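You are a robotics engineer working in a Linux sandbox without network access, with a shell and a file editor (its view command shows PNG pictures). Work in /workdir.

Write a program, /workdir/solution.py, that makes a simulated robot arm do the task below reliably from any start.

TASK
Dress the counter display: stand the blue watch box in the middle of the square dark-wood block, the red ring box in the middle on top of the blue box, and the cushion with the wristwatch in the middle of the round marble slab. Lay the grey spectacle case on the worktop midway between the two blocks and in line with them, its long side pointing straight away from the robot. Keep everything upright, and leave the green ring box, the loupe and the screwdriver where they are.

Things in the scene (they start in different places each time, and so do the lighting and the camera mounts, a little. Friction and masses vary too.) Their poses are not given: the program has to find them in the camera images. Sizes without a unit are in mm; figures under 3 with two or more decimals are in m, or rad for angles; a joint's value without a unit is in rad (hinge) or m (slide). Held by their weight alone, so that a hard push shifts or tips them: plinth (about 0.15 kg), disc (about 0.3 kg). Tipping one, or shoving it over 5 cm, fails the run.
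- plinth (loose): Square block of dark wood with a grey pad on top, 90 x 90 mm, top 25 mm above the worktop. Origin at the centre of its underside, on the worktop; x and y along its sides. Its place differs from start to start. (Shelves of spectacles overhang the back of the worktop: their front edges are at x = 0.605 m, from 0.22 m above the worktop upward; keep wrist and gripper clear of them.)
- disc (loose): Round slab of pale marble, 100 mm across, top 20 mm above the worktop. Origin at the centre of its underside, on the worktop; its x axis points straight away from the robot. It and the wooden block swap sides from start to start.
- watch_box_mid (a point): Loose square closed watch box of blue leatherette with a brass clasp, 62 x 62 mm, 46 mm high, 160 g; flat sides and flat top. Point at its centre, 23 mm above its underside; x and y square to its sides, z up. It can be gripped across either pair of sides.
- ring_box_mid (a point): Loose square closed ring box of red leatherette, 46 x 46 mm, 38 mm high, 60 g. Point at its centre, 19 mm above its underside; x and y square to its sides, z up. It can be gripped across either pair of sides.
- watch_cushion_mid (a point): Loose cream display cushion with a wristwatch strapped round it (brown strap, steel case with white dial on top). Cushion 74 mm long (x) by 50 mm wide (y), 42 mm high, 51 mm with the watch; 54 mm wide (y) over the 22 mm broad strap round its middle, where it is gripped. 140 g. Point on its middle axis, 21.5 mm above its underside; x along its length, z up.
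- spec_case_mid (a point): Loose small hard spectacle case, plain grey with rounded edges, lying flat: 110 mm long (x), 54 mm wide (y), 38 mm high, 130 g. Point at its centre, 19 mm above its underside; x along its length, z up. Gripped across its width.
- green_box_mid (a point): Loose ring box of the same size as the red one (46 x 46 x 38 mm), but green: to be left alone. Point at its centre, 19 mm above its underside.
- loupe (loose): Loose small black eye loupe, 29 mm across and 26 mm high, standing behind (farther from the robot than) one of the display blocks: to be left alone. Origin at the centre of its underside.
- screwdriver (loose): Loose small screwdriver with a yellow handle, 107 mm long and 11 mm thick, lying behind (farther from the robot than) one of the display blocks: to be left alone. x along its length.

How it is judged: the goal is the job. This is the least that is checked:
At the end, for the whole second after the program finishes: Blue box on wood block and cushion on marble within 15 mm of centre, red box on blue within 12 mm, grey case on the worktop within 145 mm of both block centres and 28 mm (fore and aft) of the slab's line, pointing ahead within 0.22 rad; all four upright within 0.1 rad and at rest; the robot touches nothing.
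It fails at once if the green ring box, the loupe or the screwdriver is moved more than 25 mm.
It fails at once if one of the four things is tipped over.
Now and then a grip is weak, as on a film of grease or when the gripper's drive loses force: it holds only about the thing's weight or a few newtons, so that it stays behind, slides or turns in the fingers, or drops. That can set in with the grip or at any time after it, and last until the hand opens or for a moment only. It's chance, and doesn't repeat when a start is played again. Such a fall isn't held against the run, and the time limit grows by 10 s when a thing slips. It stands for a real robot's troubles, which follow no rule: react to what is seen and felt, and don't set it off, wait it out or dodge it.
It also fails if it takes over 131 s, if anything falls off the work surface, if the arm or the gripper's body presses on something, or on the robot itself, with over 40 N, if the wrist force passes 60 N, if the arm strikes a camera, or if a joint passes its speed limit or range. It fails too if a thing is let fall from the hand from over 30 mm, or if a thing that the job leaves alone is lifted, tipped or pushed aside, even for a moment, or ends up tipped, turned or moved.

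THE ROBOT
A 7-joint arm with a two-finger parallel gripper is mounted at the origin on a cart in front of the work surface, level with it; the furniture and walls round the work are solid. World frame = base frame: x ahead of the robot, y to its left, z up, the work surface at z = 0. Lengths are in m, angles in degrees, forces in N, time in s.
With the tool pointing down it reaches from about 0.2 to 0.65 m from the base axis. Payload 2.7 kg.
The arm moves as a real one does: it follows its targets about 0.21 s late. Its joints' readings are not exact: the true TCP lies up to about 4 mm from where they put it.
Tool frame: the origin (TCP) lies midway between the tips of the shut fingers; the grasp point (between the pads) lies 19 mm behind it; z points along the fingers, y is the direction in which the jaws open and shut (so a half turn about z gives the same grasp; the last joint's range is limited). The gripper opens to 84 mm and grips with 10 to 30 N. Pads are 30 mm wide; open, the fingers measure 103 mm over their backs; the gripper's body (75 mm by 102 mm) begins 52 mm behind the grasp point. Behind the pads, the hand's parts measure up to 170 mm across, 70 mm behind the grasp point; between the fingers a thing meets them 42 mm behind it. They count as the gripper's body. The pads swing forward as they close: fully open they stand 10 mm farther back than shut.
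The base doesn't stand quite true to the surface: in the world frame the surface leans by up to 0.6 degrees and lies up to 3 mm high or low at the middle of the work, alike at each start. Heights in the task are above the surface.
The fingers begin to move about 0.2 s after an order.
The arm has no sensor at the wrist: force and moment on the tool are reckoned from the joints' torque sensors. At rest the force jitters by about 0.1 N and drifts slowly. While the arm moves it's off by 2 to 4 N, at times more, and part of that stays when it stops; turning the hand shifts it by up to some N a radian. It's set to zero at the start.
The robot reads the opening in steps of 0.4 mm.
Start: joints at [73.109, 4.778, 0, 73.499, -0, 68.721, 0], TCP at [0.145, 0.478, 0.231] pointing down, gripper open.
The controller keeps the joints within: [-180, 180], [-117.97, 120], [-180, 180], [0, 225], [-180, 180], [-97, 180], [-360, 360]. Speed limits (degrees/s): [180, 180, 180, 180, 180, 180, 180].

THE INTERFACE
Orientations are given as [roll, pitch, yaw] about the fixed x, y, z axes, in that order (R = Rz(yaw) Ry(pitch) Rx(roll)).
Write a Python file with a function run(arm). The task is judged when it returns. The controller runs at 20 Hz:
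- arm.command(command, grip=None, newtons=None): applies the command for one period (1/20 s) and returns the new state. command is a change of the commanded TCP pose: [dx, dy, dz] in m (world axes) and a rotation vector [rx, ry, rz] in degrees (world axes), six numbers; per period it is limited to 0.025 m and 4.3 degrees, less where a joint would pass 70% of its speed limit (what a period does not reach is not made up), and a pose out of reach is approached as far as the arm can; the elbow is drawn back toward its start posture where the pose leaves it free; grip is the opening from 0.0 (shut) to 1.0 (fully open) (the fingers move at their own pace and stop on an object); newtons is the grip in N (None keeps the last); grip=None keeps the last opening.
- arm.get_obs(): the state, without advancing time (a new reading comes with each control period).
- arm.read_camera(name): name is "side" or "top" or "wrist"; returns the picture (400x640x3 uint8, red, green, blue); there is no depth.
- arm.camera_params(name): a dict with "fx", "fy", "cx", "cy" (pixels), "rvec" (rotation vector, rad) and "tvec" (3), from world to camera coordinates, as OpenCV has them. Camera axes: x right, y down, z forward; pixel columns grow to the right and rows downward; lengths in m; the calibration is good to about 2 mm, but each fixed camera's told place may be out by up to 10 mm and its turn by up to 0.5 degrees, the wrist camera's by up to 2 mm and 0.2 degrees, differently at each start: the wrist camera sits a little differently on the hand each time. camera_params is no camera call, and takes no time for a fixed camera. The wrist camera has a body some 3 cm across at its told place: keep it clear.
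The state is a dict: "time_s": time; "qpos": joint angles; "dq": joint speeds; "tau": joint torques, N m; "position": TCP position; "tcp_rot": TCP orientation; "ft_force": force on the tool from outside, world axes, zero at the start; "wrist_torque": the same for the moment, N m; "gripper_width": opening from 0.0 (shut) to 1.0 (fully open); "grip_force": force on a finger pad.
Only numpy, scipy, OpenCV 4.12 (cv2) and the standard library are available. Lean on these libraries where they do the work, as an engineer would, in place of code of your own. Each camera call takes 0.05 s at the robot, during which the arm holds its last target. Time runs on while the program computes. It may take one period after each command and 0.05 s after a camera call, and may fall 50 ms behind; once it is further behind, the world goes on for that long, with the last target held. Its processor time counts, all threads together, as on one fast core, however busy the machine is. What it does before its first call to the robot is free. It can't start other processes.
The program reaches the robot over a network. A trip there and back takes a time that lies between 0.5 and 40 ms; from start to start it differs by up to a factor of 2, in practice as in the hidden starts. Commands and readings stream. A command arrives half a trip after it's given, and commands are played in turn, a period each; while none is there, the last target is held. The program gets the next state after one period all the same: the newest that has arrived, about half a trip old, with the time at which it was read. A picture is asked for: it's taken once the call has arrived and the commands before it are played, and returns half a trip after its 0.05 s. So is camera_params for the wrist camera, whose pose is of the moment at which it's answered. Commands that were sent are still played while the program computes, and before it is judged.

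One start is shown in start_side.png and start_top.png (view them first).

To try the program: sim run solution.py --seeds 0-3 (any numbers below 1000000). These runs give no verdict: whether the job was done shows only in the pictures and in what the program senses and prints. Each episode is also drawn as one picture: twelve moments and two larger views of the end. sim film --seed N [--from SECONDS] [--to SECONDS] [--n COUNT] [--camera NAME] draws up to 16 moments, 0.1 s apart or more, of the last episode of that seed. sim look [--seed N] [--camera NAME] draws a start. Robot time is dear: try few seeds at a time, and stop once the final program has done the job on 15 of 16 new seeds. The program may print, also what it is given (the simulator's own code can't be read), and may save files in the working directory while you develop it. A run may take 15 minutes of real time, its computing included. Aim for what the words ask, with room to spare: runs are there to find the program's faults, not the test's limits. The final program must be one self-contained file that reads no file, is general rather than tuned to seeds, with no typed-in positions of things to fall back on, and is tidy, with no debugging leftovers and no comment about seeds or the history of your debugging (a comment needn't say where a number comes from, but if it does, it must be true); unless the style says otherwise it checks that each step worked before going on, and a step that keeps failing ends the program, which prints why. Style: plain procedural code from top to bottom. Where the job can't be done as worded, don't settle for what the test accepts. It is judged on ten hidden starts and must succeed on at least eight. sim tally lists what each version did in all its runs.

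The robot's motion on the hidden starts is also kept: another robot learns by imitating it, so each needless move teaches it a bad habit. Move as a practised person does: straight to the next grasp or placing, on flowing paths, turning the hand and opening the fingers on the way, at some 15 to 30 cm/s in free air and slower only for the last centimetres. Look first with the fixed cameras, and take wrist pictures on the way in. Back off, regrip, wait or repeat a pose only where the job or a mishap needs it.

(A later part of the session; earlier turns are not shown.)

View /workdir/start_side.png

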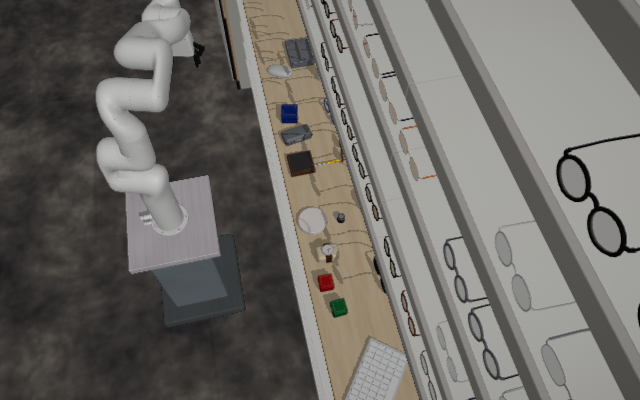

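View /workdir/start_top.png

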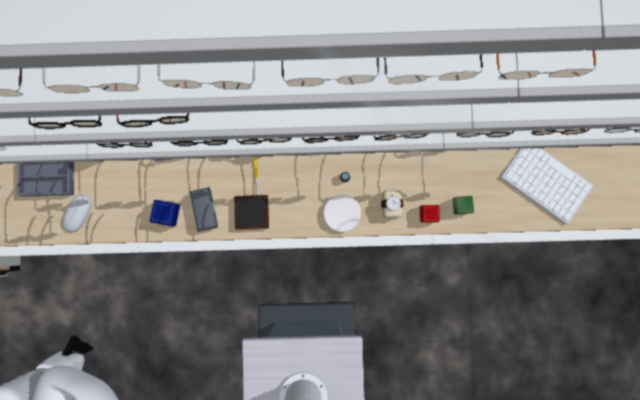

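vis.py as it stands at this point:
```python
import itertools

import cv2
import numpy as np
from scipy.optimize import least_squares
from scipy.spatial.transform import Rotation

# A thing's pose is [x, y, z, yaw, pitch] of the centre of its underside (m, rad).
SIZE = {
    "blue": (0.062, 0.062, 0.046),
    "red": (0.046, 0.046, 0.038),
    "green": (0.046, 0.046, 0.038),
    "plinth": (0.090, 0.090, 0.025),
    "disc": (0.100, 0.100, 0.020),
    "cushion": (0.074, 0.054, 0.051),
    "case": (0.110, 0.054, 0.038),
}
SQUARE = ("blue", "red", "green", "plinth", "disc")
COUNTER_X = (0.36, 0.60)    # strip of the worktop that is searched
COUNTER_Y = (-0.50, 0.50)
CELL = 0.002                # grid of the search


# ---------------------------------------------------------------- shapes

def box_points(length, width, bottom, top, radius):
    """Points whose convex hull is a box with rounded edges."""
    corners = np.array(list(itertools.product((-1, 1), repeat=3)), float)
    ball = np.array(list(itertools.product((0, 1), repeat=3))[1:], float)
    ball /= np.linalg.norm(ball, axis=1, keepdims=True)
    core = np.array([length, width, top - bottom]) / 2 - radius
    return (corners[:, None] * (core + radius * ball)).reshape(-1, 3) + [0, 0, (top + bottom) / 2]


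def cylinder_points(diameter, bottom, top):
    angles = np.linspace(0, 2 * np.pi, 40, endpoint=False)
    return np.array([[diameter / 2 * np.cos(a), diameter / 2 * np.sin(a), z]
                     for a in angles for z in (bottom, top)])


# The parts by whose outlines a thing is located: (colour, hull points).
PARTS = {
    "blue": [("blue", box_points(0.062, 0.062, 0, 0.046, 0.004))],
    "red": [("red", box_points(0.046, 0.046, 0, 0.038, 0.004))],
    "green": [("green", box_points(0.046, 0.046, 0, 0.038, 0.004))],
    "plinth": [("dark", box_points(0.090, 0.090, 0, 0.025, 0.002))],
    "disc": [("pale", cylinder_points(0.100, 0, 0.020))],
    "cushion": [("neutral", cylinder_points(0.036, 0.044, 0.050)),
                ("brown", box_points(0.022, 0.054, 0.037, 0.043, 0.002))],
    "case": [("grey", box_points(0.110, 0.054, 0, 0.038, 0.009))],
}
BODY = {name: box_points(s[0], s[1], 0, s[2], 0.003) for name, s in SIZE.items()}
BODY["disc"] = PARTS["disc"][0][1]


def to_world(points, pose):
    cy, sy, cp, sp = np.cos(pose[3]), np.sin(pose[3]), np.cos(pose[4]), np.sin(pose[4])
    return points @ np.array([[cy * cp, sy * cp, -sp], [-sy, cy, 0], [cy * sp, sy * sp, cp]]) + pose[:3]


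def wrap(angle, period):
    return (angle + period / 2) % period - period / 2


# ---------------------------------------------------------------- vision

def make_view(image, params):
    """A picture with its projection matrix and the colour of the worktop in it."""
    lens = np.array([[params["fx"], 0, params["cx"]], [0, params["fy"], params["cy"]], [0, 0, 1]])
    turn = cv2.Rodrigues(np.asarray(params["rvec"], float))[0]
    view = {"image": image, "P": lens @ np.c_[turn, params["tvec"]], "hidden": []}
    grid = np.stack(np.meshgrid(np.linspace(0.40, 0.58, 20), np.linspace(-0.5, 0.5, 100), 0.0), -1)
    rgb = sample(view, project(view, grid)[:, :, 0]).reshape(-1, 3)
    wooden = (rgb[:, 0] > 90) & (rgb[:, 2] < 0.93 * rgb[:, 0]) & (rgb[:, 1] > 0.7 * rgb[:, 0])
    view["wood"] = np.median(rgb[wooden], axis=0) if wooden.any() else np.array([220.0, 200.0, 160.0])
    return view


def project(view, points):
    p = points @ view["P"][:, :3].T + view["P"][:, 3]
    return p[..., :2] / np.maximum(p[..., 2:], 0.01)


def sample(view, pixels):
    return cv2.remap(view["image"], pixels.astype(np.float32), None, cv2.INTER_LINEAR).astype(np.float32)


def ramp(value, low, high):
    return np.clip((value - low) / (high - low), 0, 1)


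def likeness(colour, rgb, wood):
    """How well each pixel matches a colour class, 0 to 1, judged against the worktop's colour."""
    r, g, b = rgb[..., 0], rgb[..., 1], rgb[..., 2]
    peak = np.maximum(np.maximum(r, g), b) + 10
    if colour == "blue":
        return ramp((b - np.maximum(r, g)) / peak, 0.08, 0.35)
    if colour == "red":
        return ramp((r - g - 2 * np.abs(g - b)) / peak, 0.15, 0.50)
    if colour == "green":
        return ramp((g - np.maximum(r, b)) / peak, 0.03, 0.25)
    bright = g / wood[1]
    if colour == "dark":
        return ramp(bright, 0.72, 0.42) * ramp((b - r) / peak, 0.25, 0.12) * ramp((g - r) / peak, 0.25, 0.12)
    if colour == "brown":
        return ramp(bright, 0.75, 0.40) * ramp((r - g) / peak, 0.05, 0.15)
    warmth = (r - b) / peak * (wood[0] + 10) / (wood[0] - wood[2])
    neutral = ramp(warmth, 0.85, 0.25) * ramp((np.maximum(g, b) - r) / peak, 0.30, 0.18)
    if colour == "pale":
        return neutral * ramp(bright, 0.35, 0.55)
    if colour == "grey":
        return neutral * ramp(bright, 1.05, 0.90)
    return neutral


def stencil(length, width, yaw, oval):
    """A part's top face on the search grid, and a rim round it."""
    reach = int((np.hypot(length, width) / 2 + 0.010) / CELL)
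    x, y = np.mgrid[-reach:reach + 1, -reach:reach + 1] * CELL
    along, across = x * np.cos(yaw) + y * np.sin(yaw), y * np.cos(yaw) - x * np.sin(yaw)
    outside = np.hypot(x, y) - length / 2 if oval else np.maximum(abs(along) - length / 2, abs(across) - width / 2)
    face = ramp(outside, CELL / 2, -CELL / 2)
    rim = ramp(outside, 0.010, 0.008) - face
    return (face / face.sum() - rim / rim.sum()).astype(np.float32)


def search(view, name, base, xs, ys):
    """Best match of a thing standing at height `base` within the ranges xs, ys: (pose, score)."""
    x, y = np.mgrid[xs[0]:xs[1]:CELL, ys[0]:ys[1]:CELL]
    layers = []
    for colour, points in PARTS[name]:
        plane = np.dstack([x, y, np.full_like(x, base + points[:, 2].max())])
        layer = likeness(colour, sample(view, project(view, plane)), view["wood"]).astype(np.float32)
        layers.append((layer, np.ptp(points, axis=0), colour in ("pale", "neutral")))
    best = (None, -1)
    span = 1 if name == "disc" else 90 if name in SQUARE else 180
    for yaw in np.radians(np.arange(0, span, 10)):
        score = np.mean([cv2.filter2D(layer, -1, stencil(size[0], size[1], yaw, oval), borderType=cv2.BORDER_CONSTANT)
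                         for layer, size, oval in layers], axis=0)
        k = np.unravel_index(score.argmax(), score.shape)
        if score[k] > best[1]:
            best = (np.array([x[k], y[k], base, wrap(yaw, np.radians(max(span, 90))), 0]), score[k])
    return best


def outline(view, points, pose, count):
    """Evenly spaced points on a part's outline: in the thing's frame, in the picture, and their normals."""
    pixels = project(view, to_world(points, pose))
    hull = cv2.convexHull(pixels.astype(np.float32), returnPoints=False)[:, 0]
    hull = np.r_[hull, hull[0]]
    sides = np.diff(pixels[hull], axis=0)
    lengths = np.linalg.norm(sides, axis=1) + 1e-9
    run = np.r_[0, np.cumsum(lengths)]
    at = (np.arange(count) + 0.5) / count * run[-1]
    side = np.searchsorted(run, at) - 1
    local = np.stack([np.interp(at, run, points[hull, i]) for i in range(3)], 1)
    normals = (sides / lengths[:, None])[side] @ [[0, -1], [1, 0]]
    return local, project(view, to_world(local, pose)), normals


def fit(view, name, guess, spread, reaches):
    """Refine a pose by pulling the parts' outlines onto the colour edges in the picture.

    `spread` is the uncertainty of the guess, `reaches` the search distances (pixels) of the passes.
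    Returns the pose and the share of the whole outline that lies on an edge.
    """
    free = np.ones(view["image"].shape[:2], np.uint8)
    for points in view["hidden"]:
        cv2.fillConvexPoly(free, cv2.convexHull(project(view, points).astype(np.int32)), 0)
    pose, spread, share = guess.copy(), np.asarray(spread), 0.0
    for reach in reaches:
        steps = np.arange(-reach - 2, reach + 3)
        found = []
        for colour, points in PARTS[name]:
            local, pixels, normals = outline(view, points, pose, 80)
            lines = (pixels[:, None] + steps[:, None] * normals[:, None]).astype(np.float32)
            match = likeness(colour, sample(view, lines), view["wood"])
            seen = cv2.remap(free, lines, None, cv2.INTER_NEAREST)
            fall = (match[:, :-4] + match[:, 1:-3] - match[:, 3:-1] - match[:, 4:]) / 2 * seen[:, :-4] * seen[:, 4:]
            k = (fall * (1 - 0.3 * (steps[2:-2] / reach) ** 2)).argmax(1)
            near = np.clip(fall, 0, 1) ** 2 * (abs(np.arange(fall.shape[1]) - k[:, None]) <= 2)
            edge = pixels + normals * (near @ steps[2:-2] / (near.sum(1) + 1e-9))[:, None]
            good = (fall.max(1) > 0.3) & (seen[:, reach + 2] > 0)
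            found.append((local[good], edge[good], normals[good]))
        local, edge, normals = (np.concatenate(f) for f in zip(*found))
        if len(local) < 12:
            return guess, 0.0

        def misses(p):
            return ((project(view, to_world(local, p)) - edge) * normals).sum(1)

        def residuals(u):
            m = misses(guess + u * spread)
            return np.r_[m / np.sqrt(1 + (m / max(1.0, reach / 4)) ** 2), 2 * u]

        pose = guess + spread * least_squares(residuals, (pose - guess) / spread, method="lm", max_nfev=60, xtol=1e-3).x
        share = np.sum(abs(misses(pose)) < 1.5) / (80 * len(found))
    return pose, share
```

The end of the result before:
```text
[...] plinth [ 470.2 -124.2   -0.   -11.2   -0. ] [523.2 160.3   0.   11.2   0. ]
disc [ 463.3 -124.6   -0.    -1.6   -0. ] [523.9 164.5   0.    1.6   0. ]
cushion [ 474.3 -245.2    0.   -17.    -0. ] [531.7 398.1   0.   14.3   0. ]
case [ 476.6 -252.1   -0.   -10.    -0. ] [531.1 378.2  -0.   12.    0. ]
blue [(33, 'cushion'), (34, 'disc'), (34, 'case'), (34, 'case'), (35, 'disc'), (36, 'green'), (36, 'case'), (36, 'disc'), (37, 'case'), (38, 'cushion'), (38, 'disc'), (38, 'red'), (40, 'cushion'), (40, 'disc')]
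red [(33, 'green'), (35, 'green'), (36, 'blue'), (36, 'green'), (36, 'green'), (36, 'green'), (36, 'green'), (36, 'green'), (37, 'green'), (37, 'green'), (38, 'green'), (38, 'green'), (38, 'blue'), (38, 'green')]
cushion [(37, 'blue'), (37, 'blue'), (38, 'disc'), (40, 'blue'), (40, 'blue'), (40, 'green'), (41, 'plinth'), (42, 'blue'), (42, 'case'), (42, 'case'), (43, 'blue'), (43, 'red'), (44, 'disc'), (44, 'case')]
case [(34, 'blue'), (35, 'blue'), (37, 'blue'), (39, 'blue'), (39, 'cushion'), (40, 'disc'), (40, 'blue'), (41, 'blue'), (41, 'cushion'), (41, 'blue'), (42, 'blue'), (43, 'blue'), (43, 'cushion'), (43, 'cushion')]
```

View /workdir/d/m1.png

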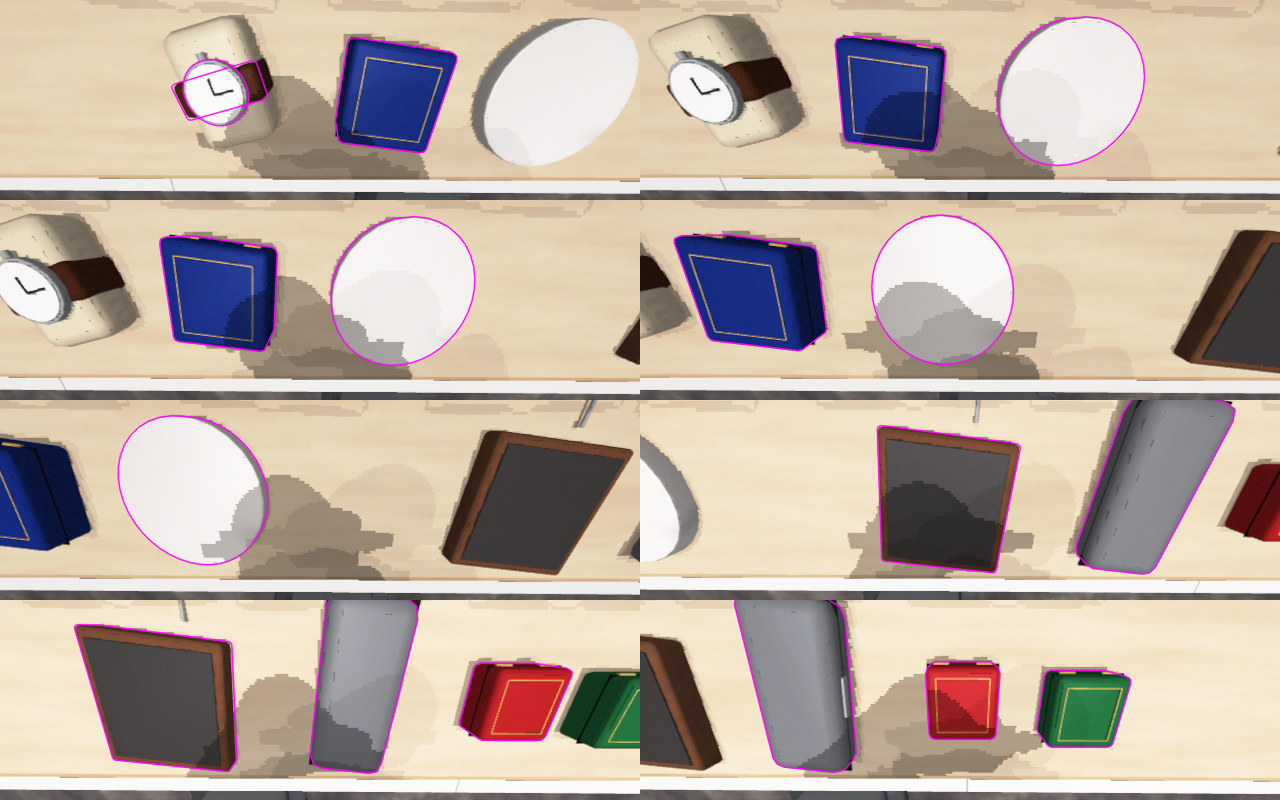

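```bash
cd /workdir; cat > solution.py <<'E'
"""Dress the counter display: blue box on the wood block, red box on the blue one,
watch cushion on the marble slab, spectacle case between the two blocks.

The top camera finds everything; wrist pictures on the way in correct each grasp and each
placing. The hand works turned so that its camera is on the robot's side, clear of the shelves.

A thing's pose is [x, y, z, yaw, pitch] of the centre of its underside, the hand's pose is
[x, y, z, yaw] of the TCP (m, rad). `job` is a dict with the arm and all that is known so far.
"""
import itertools

import cv2
import numpy as np
from scipy.optimize import least_squares
from scipy.spatial.transform import Rotation

SIZE = {
    "blue": (0.062, 0.062, 0.046),
    "red": (0.046, 0.046, 0.038),
    "green": (0.046, 0.046, 0.038),
    "disc": (0.100, 0.100, 0.020),
    "plinth": (0.090, 0.090, 0.025),
    "case": (0.110, 0.054, 0.038),
    "cushion": (0.074, 0.054, 0.051),
}
SUPPORTS = {"blue": ["plinth"], "red": ["blue"], "cushion": ["disc"], "case": ["plinth", "disc"]}
LONG = ("case", "cushion")      # gripped across their width only

COUNTER = ((0.41, 0.58), (-0.50, 0.48))     # x and y range of the worktop that is searched
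CELL = 0.0025                   # grid of the search
MIN_SHARE = 0.35                # share of an outline that must be seen to trust a fit

DT = 0.05
SPEED = 0.27                    # in free air, m/s
RISE_SPEED = 0.20
TOUCH_SPEED = 0.016             # for the last millimetres of a placing
TURN_SPEED = 1.3                # rad/s
HEADROOM = 0.025                # of the fingertips or the carried thing over what is passed
GRASP_HEIGHT = 0.010            # of the TCP above a thing's underside
JAW_SPAN = 0.084
JAW_GAP = 0.008                 # between each open pad and the thing
GRIP_NEWTONS = 25
TOUCH_NEWTONS = 3.5
TOLERANCE = 0.006               # of a finished placing
MAX_TRIES = 5                   # per thing


class JobFailed(Exception):
    """A step that cannot be brought to work."""


# ---------------------------------------------------------------- shapes

def box_points(length, width, bottom, top, radius):
    """Points whose convex hull is a box with rounded edges."""
    corners = np.array(list(itertools.product((-1, 1), repeat=3)), float)
    ball = np.array(list(itertools.product((0, 1), repeat=3))[1:], float)
    ball /= np.linalg.norm(ball, axis=1, keepdims=True)
    core = np.array([length, width, top - bottom]) / 2 - radius
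    return (corners[:, None] * (core + radius * ball)).reshape(-1, 3) + [0, 0, (top + bottom) / 2]


def cylinder_points(diameter, bottom, top):
    angles = np.linspace(0, 2 * np.pi, 40, endpoint=False)
    return np.array([[diameter / 2 * np.cos(a), diameter / 2 * np.sin(a), z]
                     for a in angles for z in (bottom, top)])


# The parts by whose outlines a thing is located, as (colour, hull points). The cushion is too
# like the worktop in colour, so it is located by the watch and the top of the strap.
PARTS = {
    "blue": [("blue", box_points(0.062, 0.062, 0, 0.046, 0.004))],
    "red": [("red", box_points(0.046, 0.046, 0, 0.038, 0.004))],
    "green": [("green", box_points(0.046, 0.046, 0, 0.038, 0.004))],
    "disc": [("pale", cylinder_points(0.100, 0, 0.020))],
    "plinth": [("dark", box_points(0.090, 0.090, 0, 0.025, 0.002))],
    "case": [("grey", box_points(0.110, 0.054, 0, 0.038, 0.009))],
    "cushion": [("neutral", cylinder_points(0.037, 0.044, 0.050)),
                ("brown", box_points(0.022, 0.054, 0.037, 0.043, 0.002))],
}
BODY = {name: box_points(s[0], s[1], 0, s[2], 0.003) for name, s in SIZE.items()}
BODY["disc"] = cylinder_points(0.100, 0, 0.020)

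# Sections of a finger: height above its tip, half breadth, thickness outside the pad's face.
FINGER = np.array([[0.000, 0.008, 0.009], [0.020, 0.016, 0.010], [0.035, 0.016, 0.013],
                   [0.045, 0.018, 0.022], [0.060, 0.020, 0.037], [0.080, 0.020, 0.043]])


def to_world(points, pose):
    cy, sy, cp, sp = np.cos(pose[3]), np.sin(pose[3]), np.cos(pose[4]), np.sin(pose[4])
    return points @ np.array([[cy * cp, sy * cp, -sp], [-sy, cy, 0], [cy * sp, sy * sp, cp]]) + pose[:3]


def wrap(angle, period):
    return (angle + period / 2) % period - period / 2


def finger_points(hand, opening):
    """Corners of the two fingers' sections, as [finger, section, corner, xyz]."""
    drawn_back = 0.010 * (opening / JAW_SPAN) ** 2
    points = [[[[x, side * (opening / 2 + y), drawn_back + z] for x in (-half, 0, half) for y in (0, thick)]
               for z, half, thick in FINGER] for side in (-1, 1)]
    return to_world(np.array(points), np.r_[hand, 0])


def distance_to(name, pose, points):
    """Horizontal distance from points to a thing's footprint, negative inside it."""
    local = (points[..., :2] - pose[:2]) @ Rotation.from_euler("z", pose[3]).as_matrix()[:2, :2]
    if name == "disc":
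        return np.linalg.norm(local, axis=-1) - SIZE[name][0] / 2
    return (abs(local) - np.array(SIZE[name][:2]) / 2).max(-1)


def top_of(name, pose):
    return to_world(BODY[name], pose)[:, 2].max()


# ---------------------------------------------------------------- vision

def make_view(image, params, turn=None, place=None):
    """A picture with its projection and the worktop's colour; `turn` and `place` override the camera's pose."""
    if turn is None:
        turn, place = camera_pose(params)
    lens = np.array([[params["fx"], 0, params["cx"]], [0, params["fy"], params["cy"]], [0, 0, 1]])
    view = {"image": image, "P": lens @ np.c_[turn.T, -turn.T @ place]}
    x, y = np.mgrid[COUNTER[0][0]:COUNTER[0][1]:0.01, COUNTER[1][0]:COUNTER[1][1]:0.01]
    rgb = sample(view, project(view, np.dstack([x, y, 0 * x]))).reshape(-1, 3)
    wooden = (rgb[:, 0] > 80) & (rgb[:, 2] < 0.93 * rgb[:, 0]) & (rgb[:, 1] > 0.7 * rgb[:, 0])
    if not wooden.any():
        raise JobFailed("the worktop is not in the picture")
    view["wood"] = np.median(rgb[wooden], axis=0)
    return view


def camera_pose(params):
    """The camera's axes and place in the world."""
    turn = Rotation.from_rotvec(params["rvec"]).as_matrix().T
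    return turn, -turn @ params["tvec"]


def project(view, points):
    p = points @ view["P"][:, :3].T + view["P"][:, 3]
    return p[..., :2] / np.maximum(p[..., 2:], 0.01)


def sample(view, pixels):
    return cv2.remap(view["image"], pixels.astype(np.float32), None, cv2.INTER_LINEAR).astype(np.float32)


def ramp(value, low, high):
    return np.clip((value - low) / (high - low), 0, 1)


def likeness(colour, rgb, wood):
    """How well each pixel matches a colour class, 0 to 1, judged against the worktop's colour."""
    r, g, b = rgb[..., 0], rgb[..., 1], rgb[..., 2]
    peak = np.maximum(np.maximum(r, g), b) + 10
    if colour == "blue":
        return ramp((b - np.maximum(r, g)) / peak, 0.08, 0.30)
    if colour == "red":
        return ramp((r - g - 2 * abs(g - b)) / peak, 0.12, 0.42)
    if colour == "green":
        return ramp((g - np.maximum(r, b)) / peak, 0.02, 0.20)
    bright = g / wood[1]
    if colour == "dark":
        return ramp(bright, 0.72, 0.42) * ramp((np.maximum(g, b) - r) / peak, 0.25, 0.12)
    if colour == "brown":
        return ramp(bright, 0.75, 0.40) * ramp((r - g) / peak, 0.05, 0.15)
    warmth = (r - b) / peak * (wood[0] + 10) / (wood[0] - wood[2])
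    neutral = ramp(warmth, 0.85, 0.25) * ramp((np.maximum(g, b) - r) / peak, 0.30, 0.18)
    if colour == "pale":
        return neutral * ramp(bright, 0.35, 0.55)
    if colour == "grey":
        return neutral * ramp(bright, 1.05, 0.90)
    return neutral


def visible_mask(view, hulls):
    """1 where the picture is not covered by any of the hulls."""
    mask = np.ones(view["image"].shape[:2], np.uint8)
    for points in hulls:
        cv2.fillConvexPoly(mask, cv2.convexHull(project(view, points.reshape(-1, 3)).astype(np.int32)), 0)
    return mask


def stencil(length, width, yaw, is_round):
    """A part's top face on the search grid, less a rim round it."""
    reach = int((np.hypot(length, width) / 2 + 0.010) / CELL)
    x, y = np.mgrid[-reach:reach + 1, -reach:reach + 1] * CELL
    along, across = x * np.cos(yaw) + y * np.sin(yaw), y * np.cos(yaw) - x * np.sin(yaw)
    outside = np.hypot(x, y) - length / 2 if is_round else np.maximum(abs(along) - length / 2, abs(across) - width / 2)
    face = ramp(outside, CELL / 2, -CELL / 2)
    rim = ramp(outside, 0.010, 0.008) - face
    return (face / face.sum() - rim / rim.sum()).astype(np.float32)


YAWS = {name: np.radians([0] if name == "disc" else range(-90, 90, 10) if name in LONG else range(-40, 50, 10))
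        for name in SIZE}
STENCILS = {name: [[stencil(*np.ptp(points, axis=0)[:2], yaw, colour in ("pale", "neutral"))
                    for colour, points in PARTS[name]] for yaw in YAWS[name]] for name in SIZE}


def search(view, name, base, area, mask):
    """Rough pose of a thing that stands at height `base` with its centre in `area`, and the match's score."""
    pad = len(STENCILS[name][0][-1]) // 2
    (x0, x1), (y0, y1) = np.array(area) + [-pad * CELL, pad * CELL]
    x, y = np.mgrid[x0:x1:CELL, y0:y1:CELL]
    layers = []
    for colour, points in PARTS[name]:
        pixels = project(view, np.dstack([x, y, 0 * x + base + points[:, 2].max()])).astype(np.float32)
        layer = likeness(colour, sample(view, pixels), view["wood"]) * cv2.remap(mask, pixels, None, cv2.INTER_NEAREST)
        layers.append(layer.astype(np.float32))
    scores = np.array([[cv2.filter2D(layer, -1, kernel)[pad:-pad, pad:-pad] for layer, kernel in zip(layers, kernels)]
                       for kernels in STENCILS[name]])
    scores = scores.clip(0).prod(1) ** (1 / len(layers))
    k, i, j = np.unravel_index(scores.argmax(), scores.shape)
    return np.array([x[i + pad, 0], y[0, j + pad], base, YAWS[name][k], 0]), scores.max()


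def outline(view, points, pose, count):
    """Evenly spaced points on a part's outline: in the thing's frame, in the picture, and their normals."""
    pixels = project(view, to_world(points, pose))
    hull = cv2.convexHull(pixels.astype(np.float32), returnPoints=False)[:, 0]
    hull = np.r_[hull, hull[0]]
    sides = np.diff(pixels[hull], axis=0)
    lengths = np.linalg.norm(sides, axis=1) + 1e-9
    way = np.r_[0, np.cumsum(lengths)]
    at = (np.arange(count) + 0.5) / count * way[-1]
    local = np.stack([np.interp(at, way, points[hull, i]) for i in range(3)], 1)
    normals = (sides / lengths[:, None])[np.searchsorted(way, at) - 1] @ [[0, -1], [1, 0]]
    return local, project(view, to_world(local, pose)), normals


def fit(view, name, guess, spread, reaches, mask):
    """Refine a pose by pulling the parts' outlines onto the colour edges in the picture.

    `spread` is the uncertainty of the guess, `reaches` are the passes' search distances in pixels.
    Returns the pose and the share of the whole outline that lies on an edge.
    """
    count, pose, spread, share = 80, guess.copy(), np.asarray(spread), 0.0
    for reach in reaches:
        steps = np.arange(-reach - 2, reach + 3)
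        found = []
        for colour, points in PARTS[name]:
            local, pixels, normals = outline(view, points, pose, count)
            lines = (pixels[:, None] + steps[:, None] * normals[:, None]).astype(np.float32)
            match = likeness(colour, sample(view, lines), view["wood"])
            seen = cv2.remap(mask, lines, None, cv2.INTER_NEAREST)
            fall = (match[:, :-4] + match[:, 1:-3] - match[:, 3:-1] - match[:, 4:]) / 2 * seen[:, :-4] * seen[:, 4:]
            best = (fall * (1 - 0.3 * (steps[2:-2] / reach) ** 2)).argmax(1)
            weight = fall.clip(0) ** 2 * (abs(np.arange(fall.shape[1]) - best[:, None]) <= 2)
            edge = pixels + normals * (weight @ steps[2:-2] / (weight.sum(1) + 1e-9))[:, None]
            good = (fall.max(1) > 0.3) & (seen[:, reach + 2] > 0)
            found.append((local[good], edge[good], normals[good]))
        local, edge, normals = (np.concatenate(column) for column in zip(*found))
        if len(local) < 12:
            return guess, 0.0

        def misses(trial):
            return ((project(view, to_world(local, trial)) - edge) * normals).sum(1)

        def residuals(change):
            miss = misses(guess + change * spread)
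            return np.r_[miss / np.sqrt(1 + abs(miss) / max(1.0, reach / 4)), 2 * change]

        pose = guess + spread * least_squares(residuals, (pose - guess) / spread + 1e-3, method="lm", xtol=1e-2).x
        share = np.sum(abs(misses(pose)) < 1.5) / (count * len(found))
    return pose, share


def survey(job):
    """Find all things in a picture from the top camera."""
    view = make_view(job["arm"].read_camera("top"), job["arm"].camera_params("top"))
    for name in SIZE:
        mask = visible_mask(view, [to_world(BODY[other], pose) for other, pose in job["poses"].items()])
        pose, score = search(view, name, 0.0, COUNTER, mask)
        if score < 0.2:
            raise JobFailed(f"cannot find the {name} in the top picture")
        job["poses"][name] = fit(view, name, pose, [0.01, 0.01, 1e-4, 0.2, 1e-4], (3, 2), mask)[0]


def wrist_view(job):
    """Take a wrist picture. The hand may be moving, so its pose is interpolated to the moment of exposure."""
    image = job["arm"].read_camera("wrist")
    note(job, job["arm"].get_obs())
    times = sorted(job["track"])[-3:]
    track = np.array([job["track"][t] for t in times])
    hand = np.polyfit(np.array(times) - (times[-1] - DT), track, len(times) - 1)[-1]
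    tool = Rotation.from_euler("xyz", [np.pi, 0, hand[3]]).as_matrix()
    view = make_view(image, job["lens"], tool @ job["mount"][0], hand[:3] + tool @ job["mount"][1])
    fingers = finger_points(hand, opening(job))
    view["hand"] = hand
    view["fingers"] = [finger[k:k + 2] for finger in fingers for k in range(len(FINGER) - 1)]
    return view


def mask_for(job, view, name):
    """Where a thing can be seen in a wrist picture: not behind the fingers, nor behind things higher up."""
    level = job["poses"][name][2] + 0.012
    above = [to_world(BODY[other], pose) for other, pose in job["poses"].items() if pose[2] > level]
    return visible_mask(view, view["fingers"] + above)


def record(job, name, pose):
    """Keep a pose seen by the wrist camera. Things seen only from the top share its correction."""
    if name in job["unseen"]:
        shift = pose[:3] - job["poses"][name][:3]
        job["unseen"].remove(name)
        for other in job["unseen"]:
            job["poses"][other][:3] += shift
    job["poses"][name] = pose


def refine(job, view, name):
    """Update the pose of a thing that is about where it is believed to be. False if it is not seen there."""
    pose, share = fit(view, name, job["poses"][name], [0.006, 0.006, 0.003, 0.1, 1e-4], (14, 6, 3),
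                      mask_for(job, view, name))
    if share >= MIN_SHARE:
        record(job, name, pose)
    return share >= MIN_SHARE


def locate(job, view, name, radius, bases):
    """Search for a thing within `radius` of its believed place, at several heights. False if it is not there."""
    mask = visible_mask(view, view["fingers"])
    area = job["poses"][name][:2, None] + [-radius, radius]
    fits = [fit(view, name, search(view, name, base, area, mask)[0],
                [0.01, 0.01, 0.008, 0.2, 1e-4], (14, 6, 3), mask) for base in bases]
    pose, share = max(fits, key=lambda result: result[1])
    if share >= MIN_SHARE:
        record(job, name, pose)
    return share >= MIN_SHARE


# ---------------------------------------------------------------- motion
# job["plan"] holds the hand's coming steps, one row a period. Smooth strokes are added
# into it, overlapping in time, so that lifting, crossing and lowering flow into each other.

def hand_pose(obs):
    return np.r_[obs["position"], np.radians(obs["tcp_rot"][2]) % (2 * np.pi)]


def opening(job):
    return job["obs"]["gripper_width"] * JAW_SPAN


def note(job, obs):
    job["obs"] = obs
    job["track"][obs["time_s"]] = hand_pose(obs)


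def step(job):
    """Play the plan's next row, or hold still if there is none."""
    move = job["plan"][0] if len(job["plan"]) else np.zeros(4)
    job["plan"] = job["plan"][1:]
    job["target"] = job["target"] + move
    note(job, job["arm"].command([*move[:3], 0, 0, np.degrees(move[3])],
                                 grip=min(1.0, job["jaws"] / JAW_SPAN), newtons=GRIP_NEWTONS))


def stroke(change, speed, ease):
    """Steps for a change of the hand's pose at a given top speed, eased in and out over `ease` seconds."""
    seconds = max(np.linalg.norm(change[:3]) / speed, abs(change[3]) / TURN_SPEED, DT)
    pace = np.convolve(np.ones(int(np.ceil(seconds / DT))), np.sin(np.linspace(0, np.pi, round(ease / DT) + 2)[1:-1]))
    return np.outer(pace / pace.sum(), change)


def add(job, steps, start=0):
    start = max(start, 0)
    plan = np.zeros((max(len(job["plan"]), start + len(steps)), 4))
    plan[:len(job["plan"])] = job["plan"]
    plan[start:start + len(steps)] += steps
    job["plan"] = plan


def steps_within(steps, distance):
    """How many of the first steps together stay within a distance."""
    return int(np.sum(np.linalg.norm(np.cumsum(steps[:, :3], axis=0), axis=1) <= distance))


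def plan_end(job):
    return job["target"] + job["plan"].sum(0)


def brake(job):
    """Replace the plan by a short, smooth stop."""
    job["plan"] = job["plan"][:1].sum(0) * np.array([[0.75], [0.5], [0.25]])


def highest_on_way(job, start, end, carried=None):
    """Top of the tallest thing that the fingers, or what they carry, pass between two places."""
    way = np.linspace(start[:2], end[:2], 40)
    return max([0.0] + [top_of(name, pose) for name, pose in job["poses"].items()
                        if name != carried and distance_to(name, pose, way).min() < 0.06])


def plan_crossing(job, goal, clear):
    """Plan the way to `goal`, which is above the work; the hand leaves its spot once it is up at height `clear`."""
    start = plan_end(job)
    change = goal - start
    wait = 0
    if start[2] < clear:
        rise = stroke(np.array([0, 0, change[2], 0]), RISE_SPEED, 0.3)
        add(job, rise)
        wait = steps_within(rise, clear - start[2])
        change[2] = 0
    across = stroke(change, SPEED, 0.45)
    add(job, across, wait - steps_within(across, 0.005))


def nearly_across(job):
    return np.linalg.norm(job["plan"][:, :2].sum(0)) < 0.015 and abs(job["plan"][:, 3].sum()) < 0.06 \
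        and job["plan"][:, 2].sum() < 0.01


def plan_descent(job, goal, clear):
    """Plan the way down to `goal`; the hand is in line with it before it sinks below height `clear`."""
    change = goal - plan_end(job)
    add(job, stroke(change * [1, 1, 0, 1], 0.08, 0.2))
    down = stroke(change * [0, 0, 1, 0], RISE_SPEED * 0.8, 0.35)
    lined_up = len(job["plan"]) - steps_within(job["plan"][::-1] * [1, 1, 0, 0], 0.001)
    add(job, down, lined_up - steps_within(down, plan_end(job)[2] - clear))


# ---------------------------------------------------------------- the job

def goal_pose(job, name):
    """Where a thing belongs, given where its supports are."""
    below = SUPPORTS[name]
    goal = np.mean([job["poses"][support] for support in below], axis=0)
    if name != "case":
        goal[2] += SIZE[below[0]][2]
    goal[3:] = (0 if name in LONG else wrap(goal[3], np.pi / 2)), 0
    return goal


def in_place(job, name):
    miss = job["poses"][name] - goal_pose(job, name)
    straight = name != "case" or abs(wrap(miss[3], np.pi)) < 0.08
    return np.hypot(miss[0], miss[1]) < TOLERANCE and abs(miss[2]) < 0.012 and straight


def choose_order(job):
    """The order with the shortest empty-handed travel. The red box comes last: the hand needs room by the stack."""
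    def travel(order):
        ends = [job["target"]] + [goal_pose(job, name) for name in order]
        return sum(np.linalg.norm(job["poses"][name][:2] - end[:2]) for name, end in zip(order, ends))
    return min((order + ("red",) for order in itertools.permutations(("case", "cushion", "blue"))), key=travel)


def choose_grasp(job, name):
    """Hand pose and opening for gripping a thing: the usual one if the fingers have room, else the roomiest."""
    pose = job["poses"][name]
    yaw = np.pi + wrap(pose[3], np.pi if name in LONG else np.pi / 2)
    yaws = [yaw] if name in LONG else [yaw, yaw - np.copysign(np.pi / 2, yaw - np.pi)]
    options = []
    for height, gap, yaw in itertools.product((GRASP_HEIGHT, SIZE[name][2] - 0.024), (JAW_GAP, JAW_GAP / 2), yaws):
        hand, jaws = np.r_[pose[:2], pose[2] + height, yaw], SIZE[name][1] + 2 * gap
        points = finger_points(hand, jaws)
        room = min(np.maximum(distance_to(other, place, points), points[..., 2] - top_of(other, place)).min()
                   for other, place in job["poses"].items() if other != name)
        if room > 0.003:
            return hand, jaws
        options.append((room, hand, jaws))
    return max(options, key=lambda option: option[0])[1:]


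def holding(job, name):
    return abs(opening(job) - SIZE[name][1]) < 0.007


def pick(job, name):
    """Go to a thing and grip it. False if it is not seen there or not in the fingers afterwards."""
    grasp, jaws = choose_grasp(job, name)
    clear = highest_on_way(job, job["target"], grasp) + 0.005
    plan_crossing(job, np.r_[grasp[:2], clear + HEADROOM, grasp[3]], clear)
    while not nearly_across(job):
        if job["target"][2] > clear:
            job["jaws"] = jaws
        step(job)

    if not locate(job, wrist_view(job), name, 0.03, [job["poses"][name][2]]):
        return False
    grasp, job["jaws"] = choose_grasp(job, name)
    plan_descent(job, grasp, top_of(name, job["poses"][name]) + 0.005)
    rest_force = job["obs"]["ft_force"][2]
    while len(job["plan"]):
        step(job)
        if job["obs"]["ft_force"][2] - rest_force > 10:
            job["plan"] = stroke(hand_pose(job["obs"]) + [0, 0, 0.005, 0] - job["target"], SPEED, 0.1)
            return False

    job["jaws"] = 0.0
    for _ in range(20):
        before = opening(job)
        step(job)
        if job["obs"]["grip_force"] > 1 and abs(opening(job) - before) < 0.0005:
            break
    return holding(job, name)


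def hand_for(held, pose):
    """The hand's pose that brings a thing, held at `held` in the hand's upright frame, to `pose`."""
    yaw = np.pi + pose[3] - held[3]
    return np.r_[pose[:3] - Rotation.from_euler("z", yaw).apply(held[:3]), yaw]


def see_in_hand(job, view, name, held):
    """Where a carried thing now sits in the hand, in case it has slid or turned."""
    hand = np.r_[view["hand"], 0]
    guess = np.r_[to_world(held[:3], hand), hand[3] + held[3], held[4]]
    pose, share = fit(view, name, guess, [0.005, 0.002, 0.008, 0.01, 0.02 if name == "cushion" else 0.1],
                      (30, 14, 6, 3), visible_mask(view, view["fingers"]))
    if share < MIN_SHARE:
        pose = guess
    job["poses"][name] = pose
    return np.r_[Rotation.from_euler("z", -hand[3]).apply(pose[:3] - hand[:3]), 0, pose[4]]


def carry(job, name, until):
    """Play the plan up to a condition. False if the thing leaves the fingers first."""
    while not until(job):
        step(job)
        if not holding(job, name):
            job["poses"][name][:2] = job["obs"]["position"][:2]
            brake(job)
            return False
    return True


def place(job, name):
    """Carry the gripped thing to where it belongs, set it down and let go. False if it is lost on the way."""
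    start = job["target"].copy()
    held = np.r_[Rotation.from_euler("z", -start[3]).apply(job["poses"][name][:3] - start[:3]) * [1, 0, 1], 0, 0]
    goal = hand_for(held, goal_pose(job, name))
    clear = max(highest_on_way(job, start, goal, name) - held[2], start[2]) + 0.005
    plan_crossing(job, np.r_[goal[:2], clear + HEADROOM - 0.005, goal[3]], clear)
    if not carry(job, name, nearly_across):
        return False

    view = wrist_view(job)
    held = see_in_hand(job, view, name, held)
    for support in SUPPORTS[name]:
        refine(job, view, support)
    goal = hand_for(held, goal_pose(job, name))
    goal[2] += SIZE[name][0] / 2 * abs(np.sin(held[4]))
    plan_descent(job, goal + [0, 0, 0.006, 0], goal[2] + 0.015)
    if not carry(job, name, lambda job: len(job["plan"]) <= 3):
        return False

    # Feel for the support, going a little past its expected height at most.
    add(job, stroke(np.array([0, 0, -0.013, 0]), TOUCH_SPEED, 0.1))
    forces = []
    while len(job["plan"]):
        forces.append(job["obs"]["ft_force"][2])
        step(job)
        if job["obs"]["ft_force"][2] - np.median(forces[-8:]) > TOUCH_NEWTONS:
            job["plan"] = np.array([[0, 0, job["obs"]["position"][2] - job["target"][2], 0]])
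            break

    job["jaws"] = SIZE[name][1] + 2 * JAW_GAP
    for _ in range(20):
        step(job)
        if opening(job) > job["jaws"] - JAW_GAP:
            break
    else:
        raise JobFailed(f"the fingers do not let go of the {name}")
    job["poses"][name] = goal_pose(job, name)
    return refine(job, wrist_view(job), name)


def finish_plan(job):
    while len(job["plan"]):
        step(job)


def recover(job, name):
    """After a mishap, look down on the spot and find the thing and its neighbours again."""
    if holding(job, name) or job["jaws"] == 0:
        job["jaws"] = SIZE[name][1] + 2 * JAW_GAP
    spot = job["poses"][name][:2].copy()
    clear = highest_on_way(job, job["target"], spot) + 0.005
    for height in (0.10, 0.20):
        plan_crossing(job, np.r_[spot, max(height, clear + HEADROOM), plan_end(job)[3]], clear)
        finish_plan(job)
        for _ in range(3):
            step(job)
        view = wrist_view(job)
        if locate(job, view, name, height, (0.0, 0.025, 0.05, 0.07)):
            for other, pose in job["poses"].items():
                if other != name and np.linalg.norm(pose[:2] - spot) < 0.15:
                    refine(job, view, other)
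            return
    raise JobFailed(f"cannot find the {name} again")


def dress_display(job):
    survey(job)
    order = choose_order(job)
    tries = dict.fromkeys(order, 0)
    while True:
        name = next((name for name in order if not in_place(job, name)), None)
        if name is None:
            return
        tries[name] += 1
        if tries[name] > MAX_TRIES:
            raise JobFailed(f"the {name} is still not in place after {MAX_TRIES} tries")
        if not (pick(job, name) and place(job, name)):
            print(f"{job['obs']['time_s']:.1f} s: lost track of the {name}, looking for it")
            recover(job, name)


def run(arm):
    obs = arm.get_obs()
    lens = arm.camera_params("wrist")
    turn, place_of_camera = camera_pose(lens)
    tool = Rotation.from_euler("xyz", obs["tcp_rot"], degrees=True).as_matrix()
    job = {
        "arm": arm, "obs": obs, "track": {},
        "lens": lens, "mount": (tool.T @ turn, tool.T @ (place_of_camera - obs["position"])),
        "target": hand_pose(obs), "plan": np.zeros((0, 4)), "jaws": JAW_SPAN,
        "poses": {}, "unseen": set(SIZE),
    }
    try:
        dress_display(job)
        print("The display is dressed.")
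    except JobFailed as reason:
        print(f"Stopped: {reason}.")

    # Lift the hand clear of the work.
    brake(job)
    clear = highest_on_way(job, job["target"], job["target"]) + HEADROOM
    add(job, stroke(np.array([0, 0, max(clear - plan_end(job)[2], 0), 0]), RISE_SPEED, 0.3))
    finish_plan(job)
    for _ in range(5):
        step(job)
E
cat > mkdev.sh <<'E'
cat solution.py devtail.py > dev.py
E
cat > devtail.py <<'E'


import pickle, time
np.set_printoptions(precision=1,suppress=True,linewidth=200)
_L={'log':[],'fits':[],'views':[]}; _J={}
_U=np.array([1e3,1e3,1e3,57.3,57.3])
_fit,_step,_run,_wv=fit,step,run,wrist_view
import sys
def fit(view,name,guess,spread,reaches,mask):
    p,s=_fit(view,name,guess,spread,reaches,mask)
    if not any(v is view for v in _L['views']): _L['views'].append(view)
    _L['fits'].append(dict(v=len(_L['views'])-1,name=name,guess=guess.copy(),pose=p.copy(),share=s,spread=spread,reaches=reaches,mask=mask,who=sys._getframe(1).f_code.co_name,t=_J['job']['obs']['time_s'] if _J else 0))
    return p,s
def step(job):
    _J['job']=job;_step(job);_L['log'].append((job['target'].copy(),job['jaws'],job['obs'],sys._getframe(1).f_code.co_name))
def run(arm):
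    try: _run(arm)
    finally:
        job=_J['job']
        for n in SUPPORTS: print(n,(job['poses'][n]-goal_pose(job,n))[:3]*1e3,end=' ')
        _L['end']={c:(arm.read_camera(c),arm.camera_params(c)) for c in ('top','side')}
        for f in _L['fits']: f['mask']=np.packbits(f['mask'])
        fn='d/r_%d.pkl'%(time.time()*1000);print(fn);pickle.dump(_L,open(fn,'wb'))
E
cat > an.py <<'E'
import sys,glob,pickle,cv2,numpy as np
from solution import *
np.set_printoptions(precision=1,suppress=True,linewidth=200)
U=np.array([1e3,1e3,1e3,57.3,57.3])
def draw(im,view,name,pose,s,col=(255,0,255)):
    for c,p in PARTS[name]:
        h=cv2.convexHull(((project(view,to_world(p,pose))+.5)*s-.5).astype(np.float32))
        cv2.polylines(im,[(h*16).astype(np.int32)],True,col,1,cv2.LINE_AA,4)
def load(a): return pickle.load(open(a if a.endswith('pkl') else sorted(glob.glob('d/r_*'))[int(a)],'rb'))
if __name__=='__main__':
    L=load(sys.argv[1])
    ims=[v['image'].copy() for v in L['views']]
    for f in L['fits']:
        v=L['views'][f['v']]
        print(f['v'],'%.2f'%f['t'],f['who'],f['name'],f['pose']*U,'d',(f['pose']-f['guess'])*U,'%.2f'%f['share'],'hand',v.get('hand',np.zeros(4))*U[:4])
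        draw(ims[f['v']],v,f['name'],f['pose'],1)
        m=np.unpackbits(f['mask']).reshape(400,640)
        cv2.drawContours(ims[f['v']],cv2.findContours(1-m,0,1)[0],-1,(0,255,255),1)
    ims=[cv2.putText(np.ascontiguousarray(i[:,80:560]),str(k),(5,25),0,.8,(255,0,0),2) for k,i in enumerate(ims)][1:]
    ims+=[0*ims[0]]*(-len(ims)%4)
    cv2.imwrite('d/m.png',np.vstack([np.hstack(ims[i:i+4]) for i in range(0,len(ims),4)])[...,::-1])
    if len(sys.argv)>2:
        for tg,j,o,w in L['log']:
            if float(sys.argv[2])<=o['time_s']<=float(sys.argv[3]): print('%.2f'%o['time_s'],w,tg*U[:4],o['position']*1e3,'F',o['ft_force'],'jaws %.0f %.1f gf %.1f'%(j*1e3,o['gripper_width']*84,o['grip_force']))
E
sh mkdev.sh; sim run dev.py --seeds 6; python3 an.py -1 0 9
```

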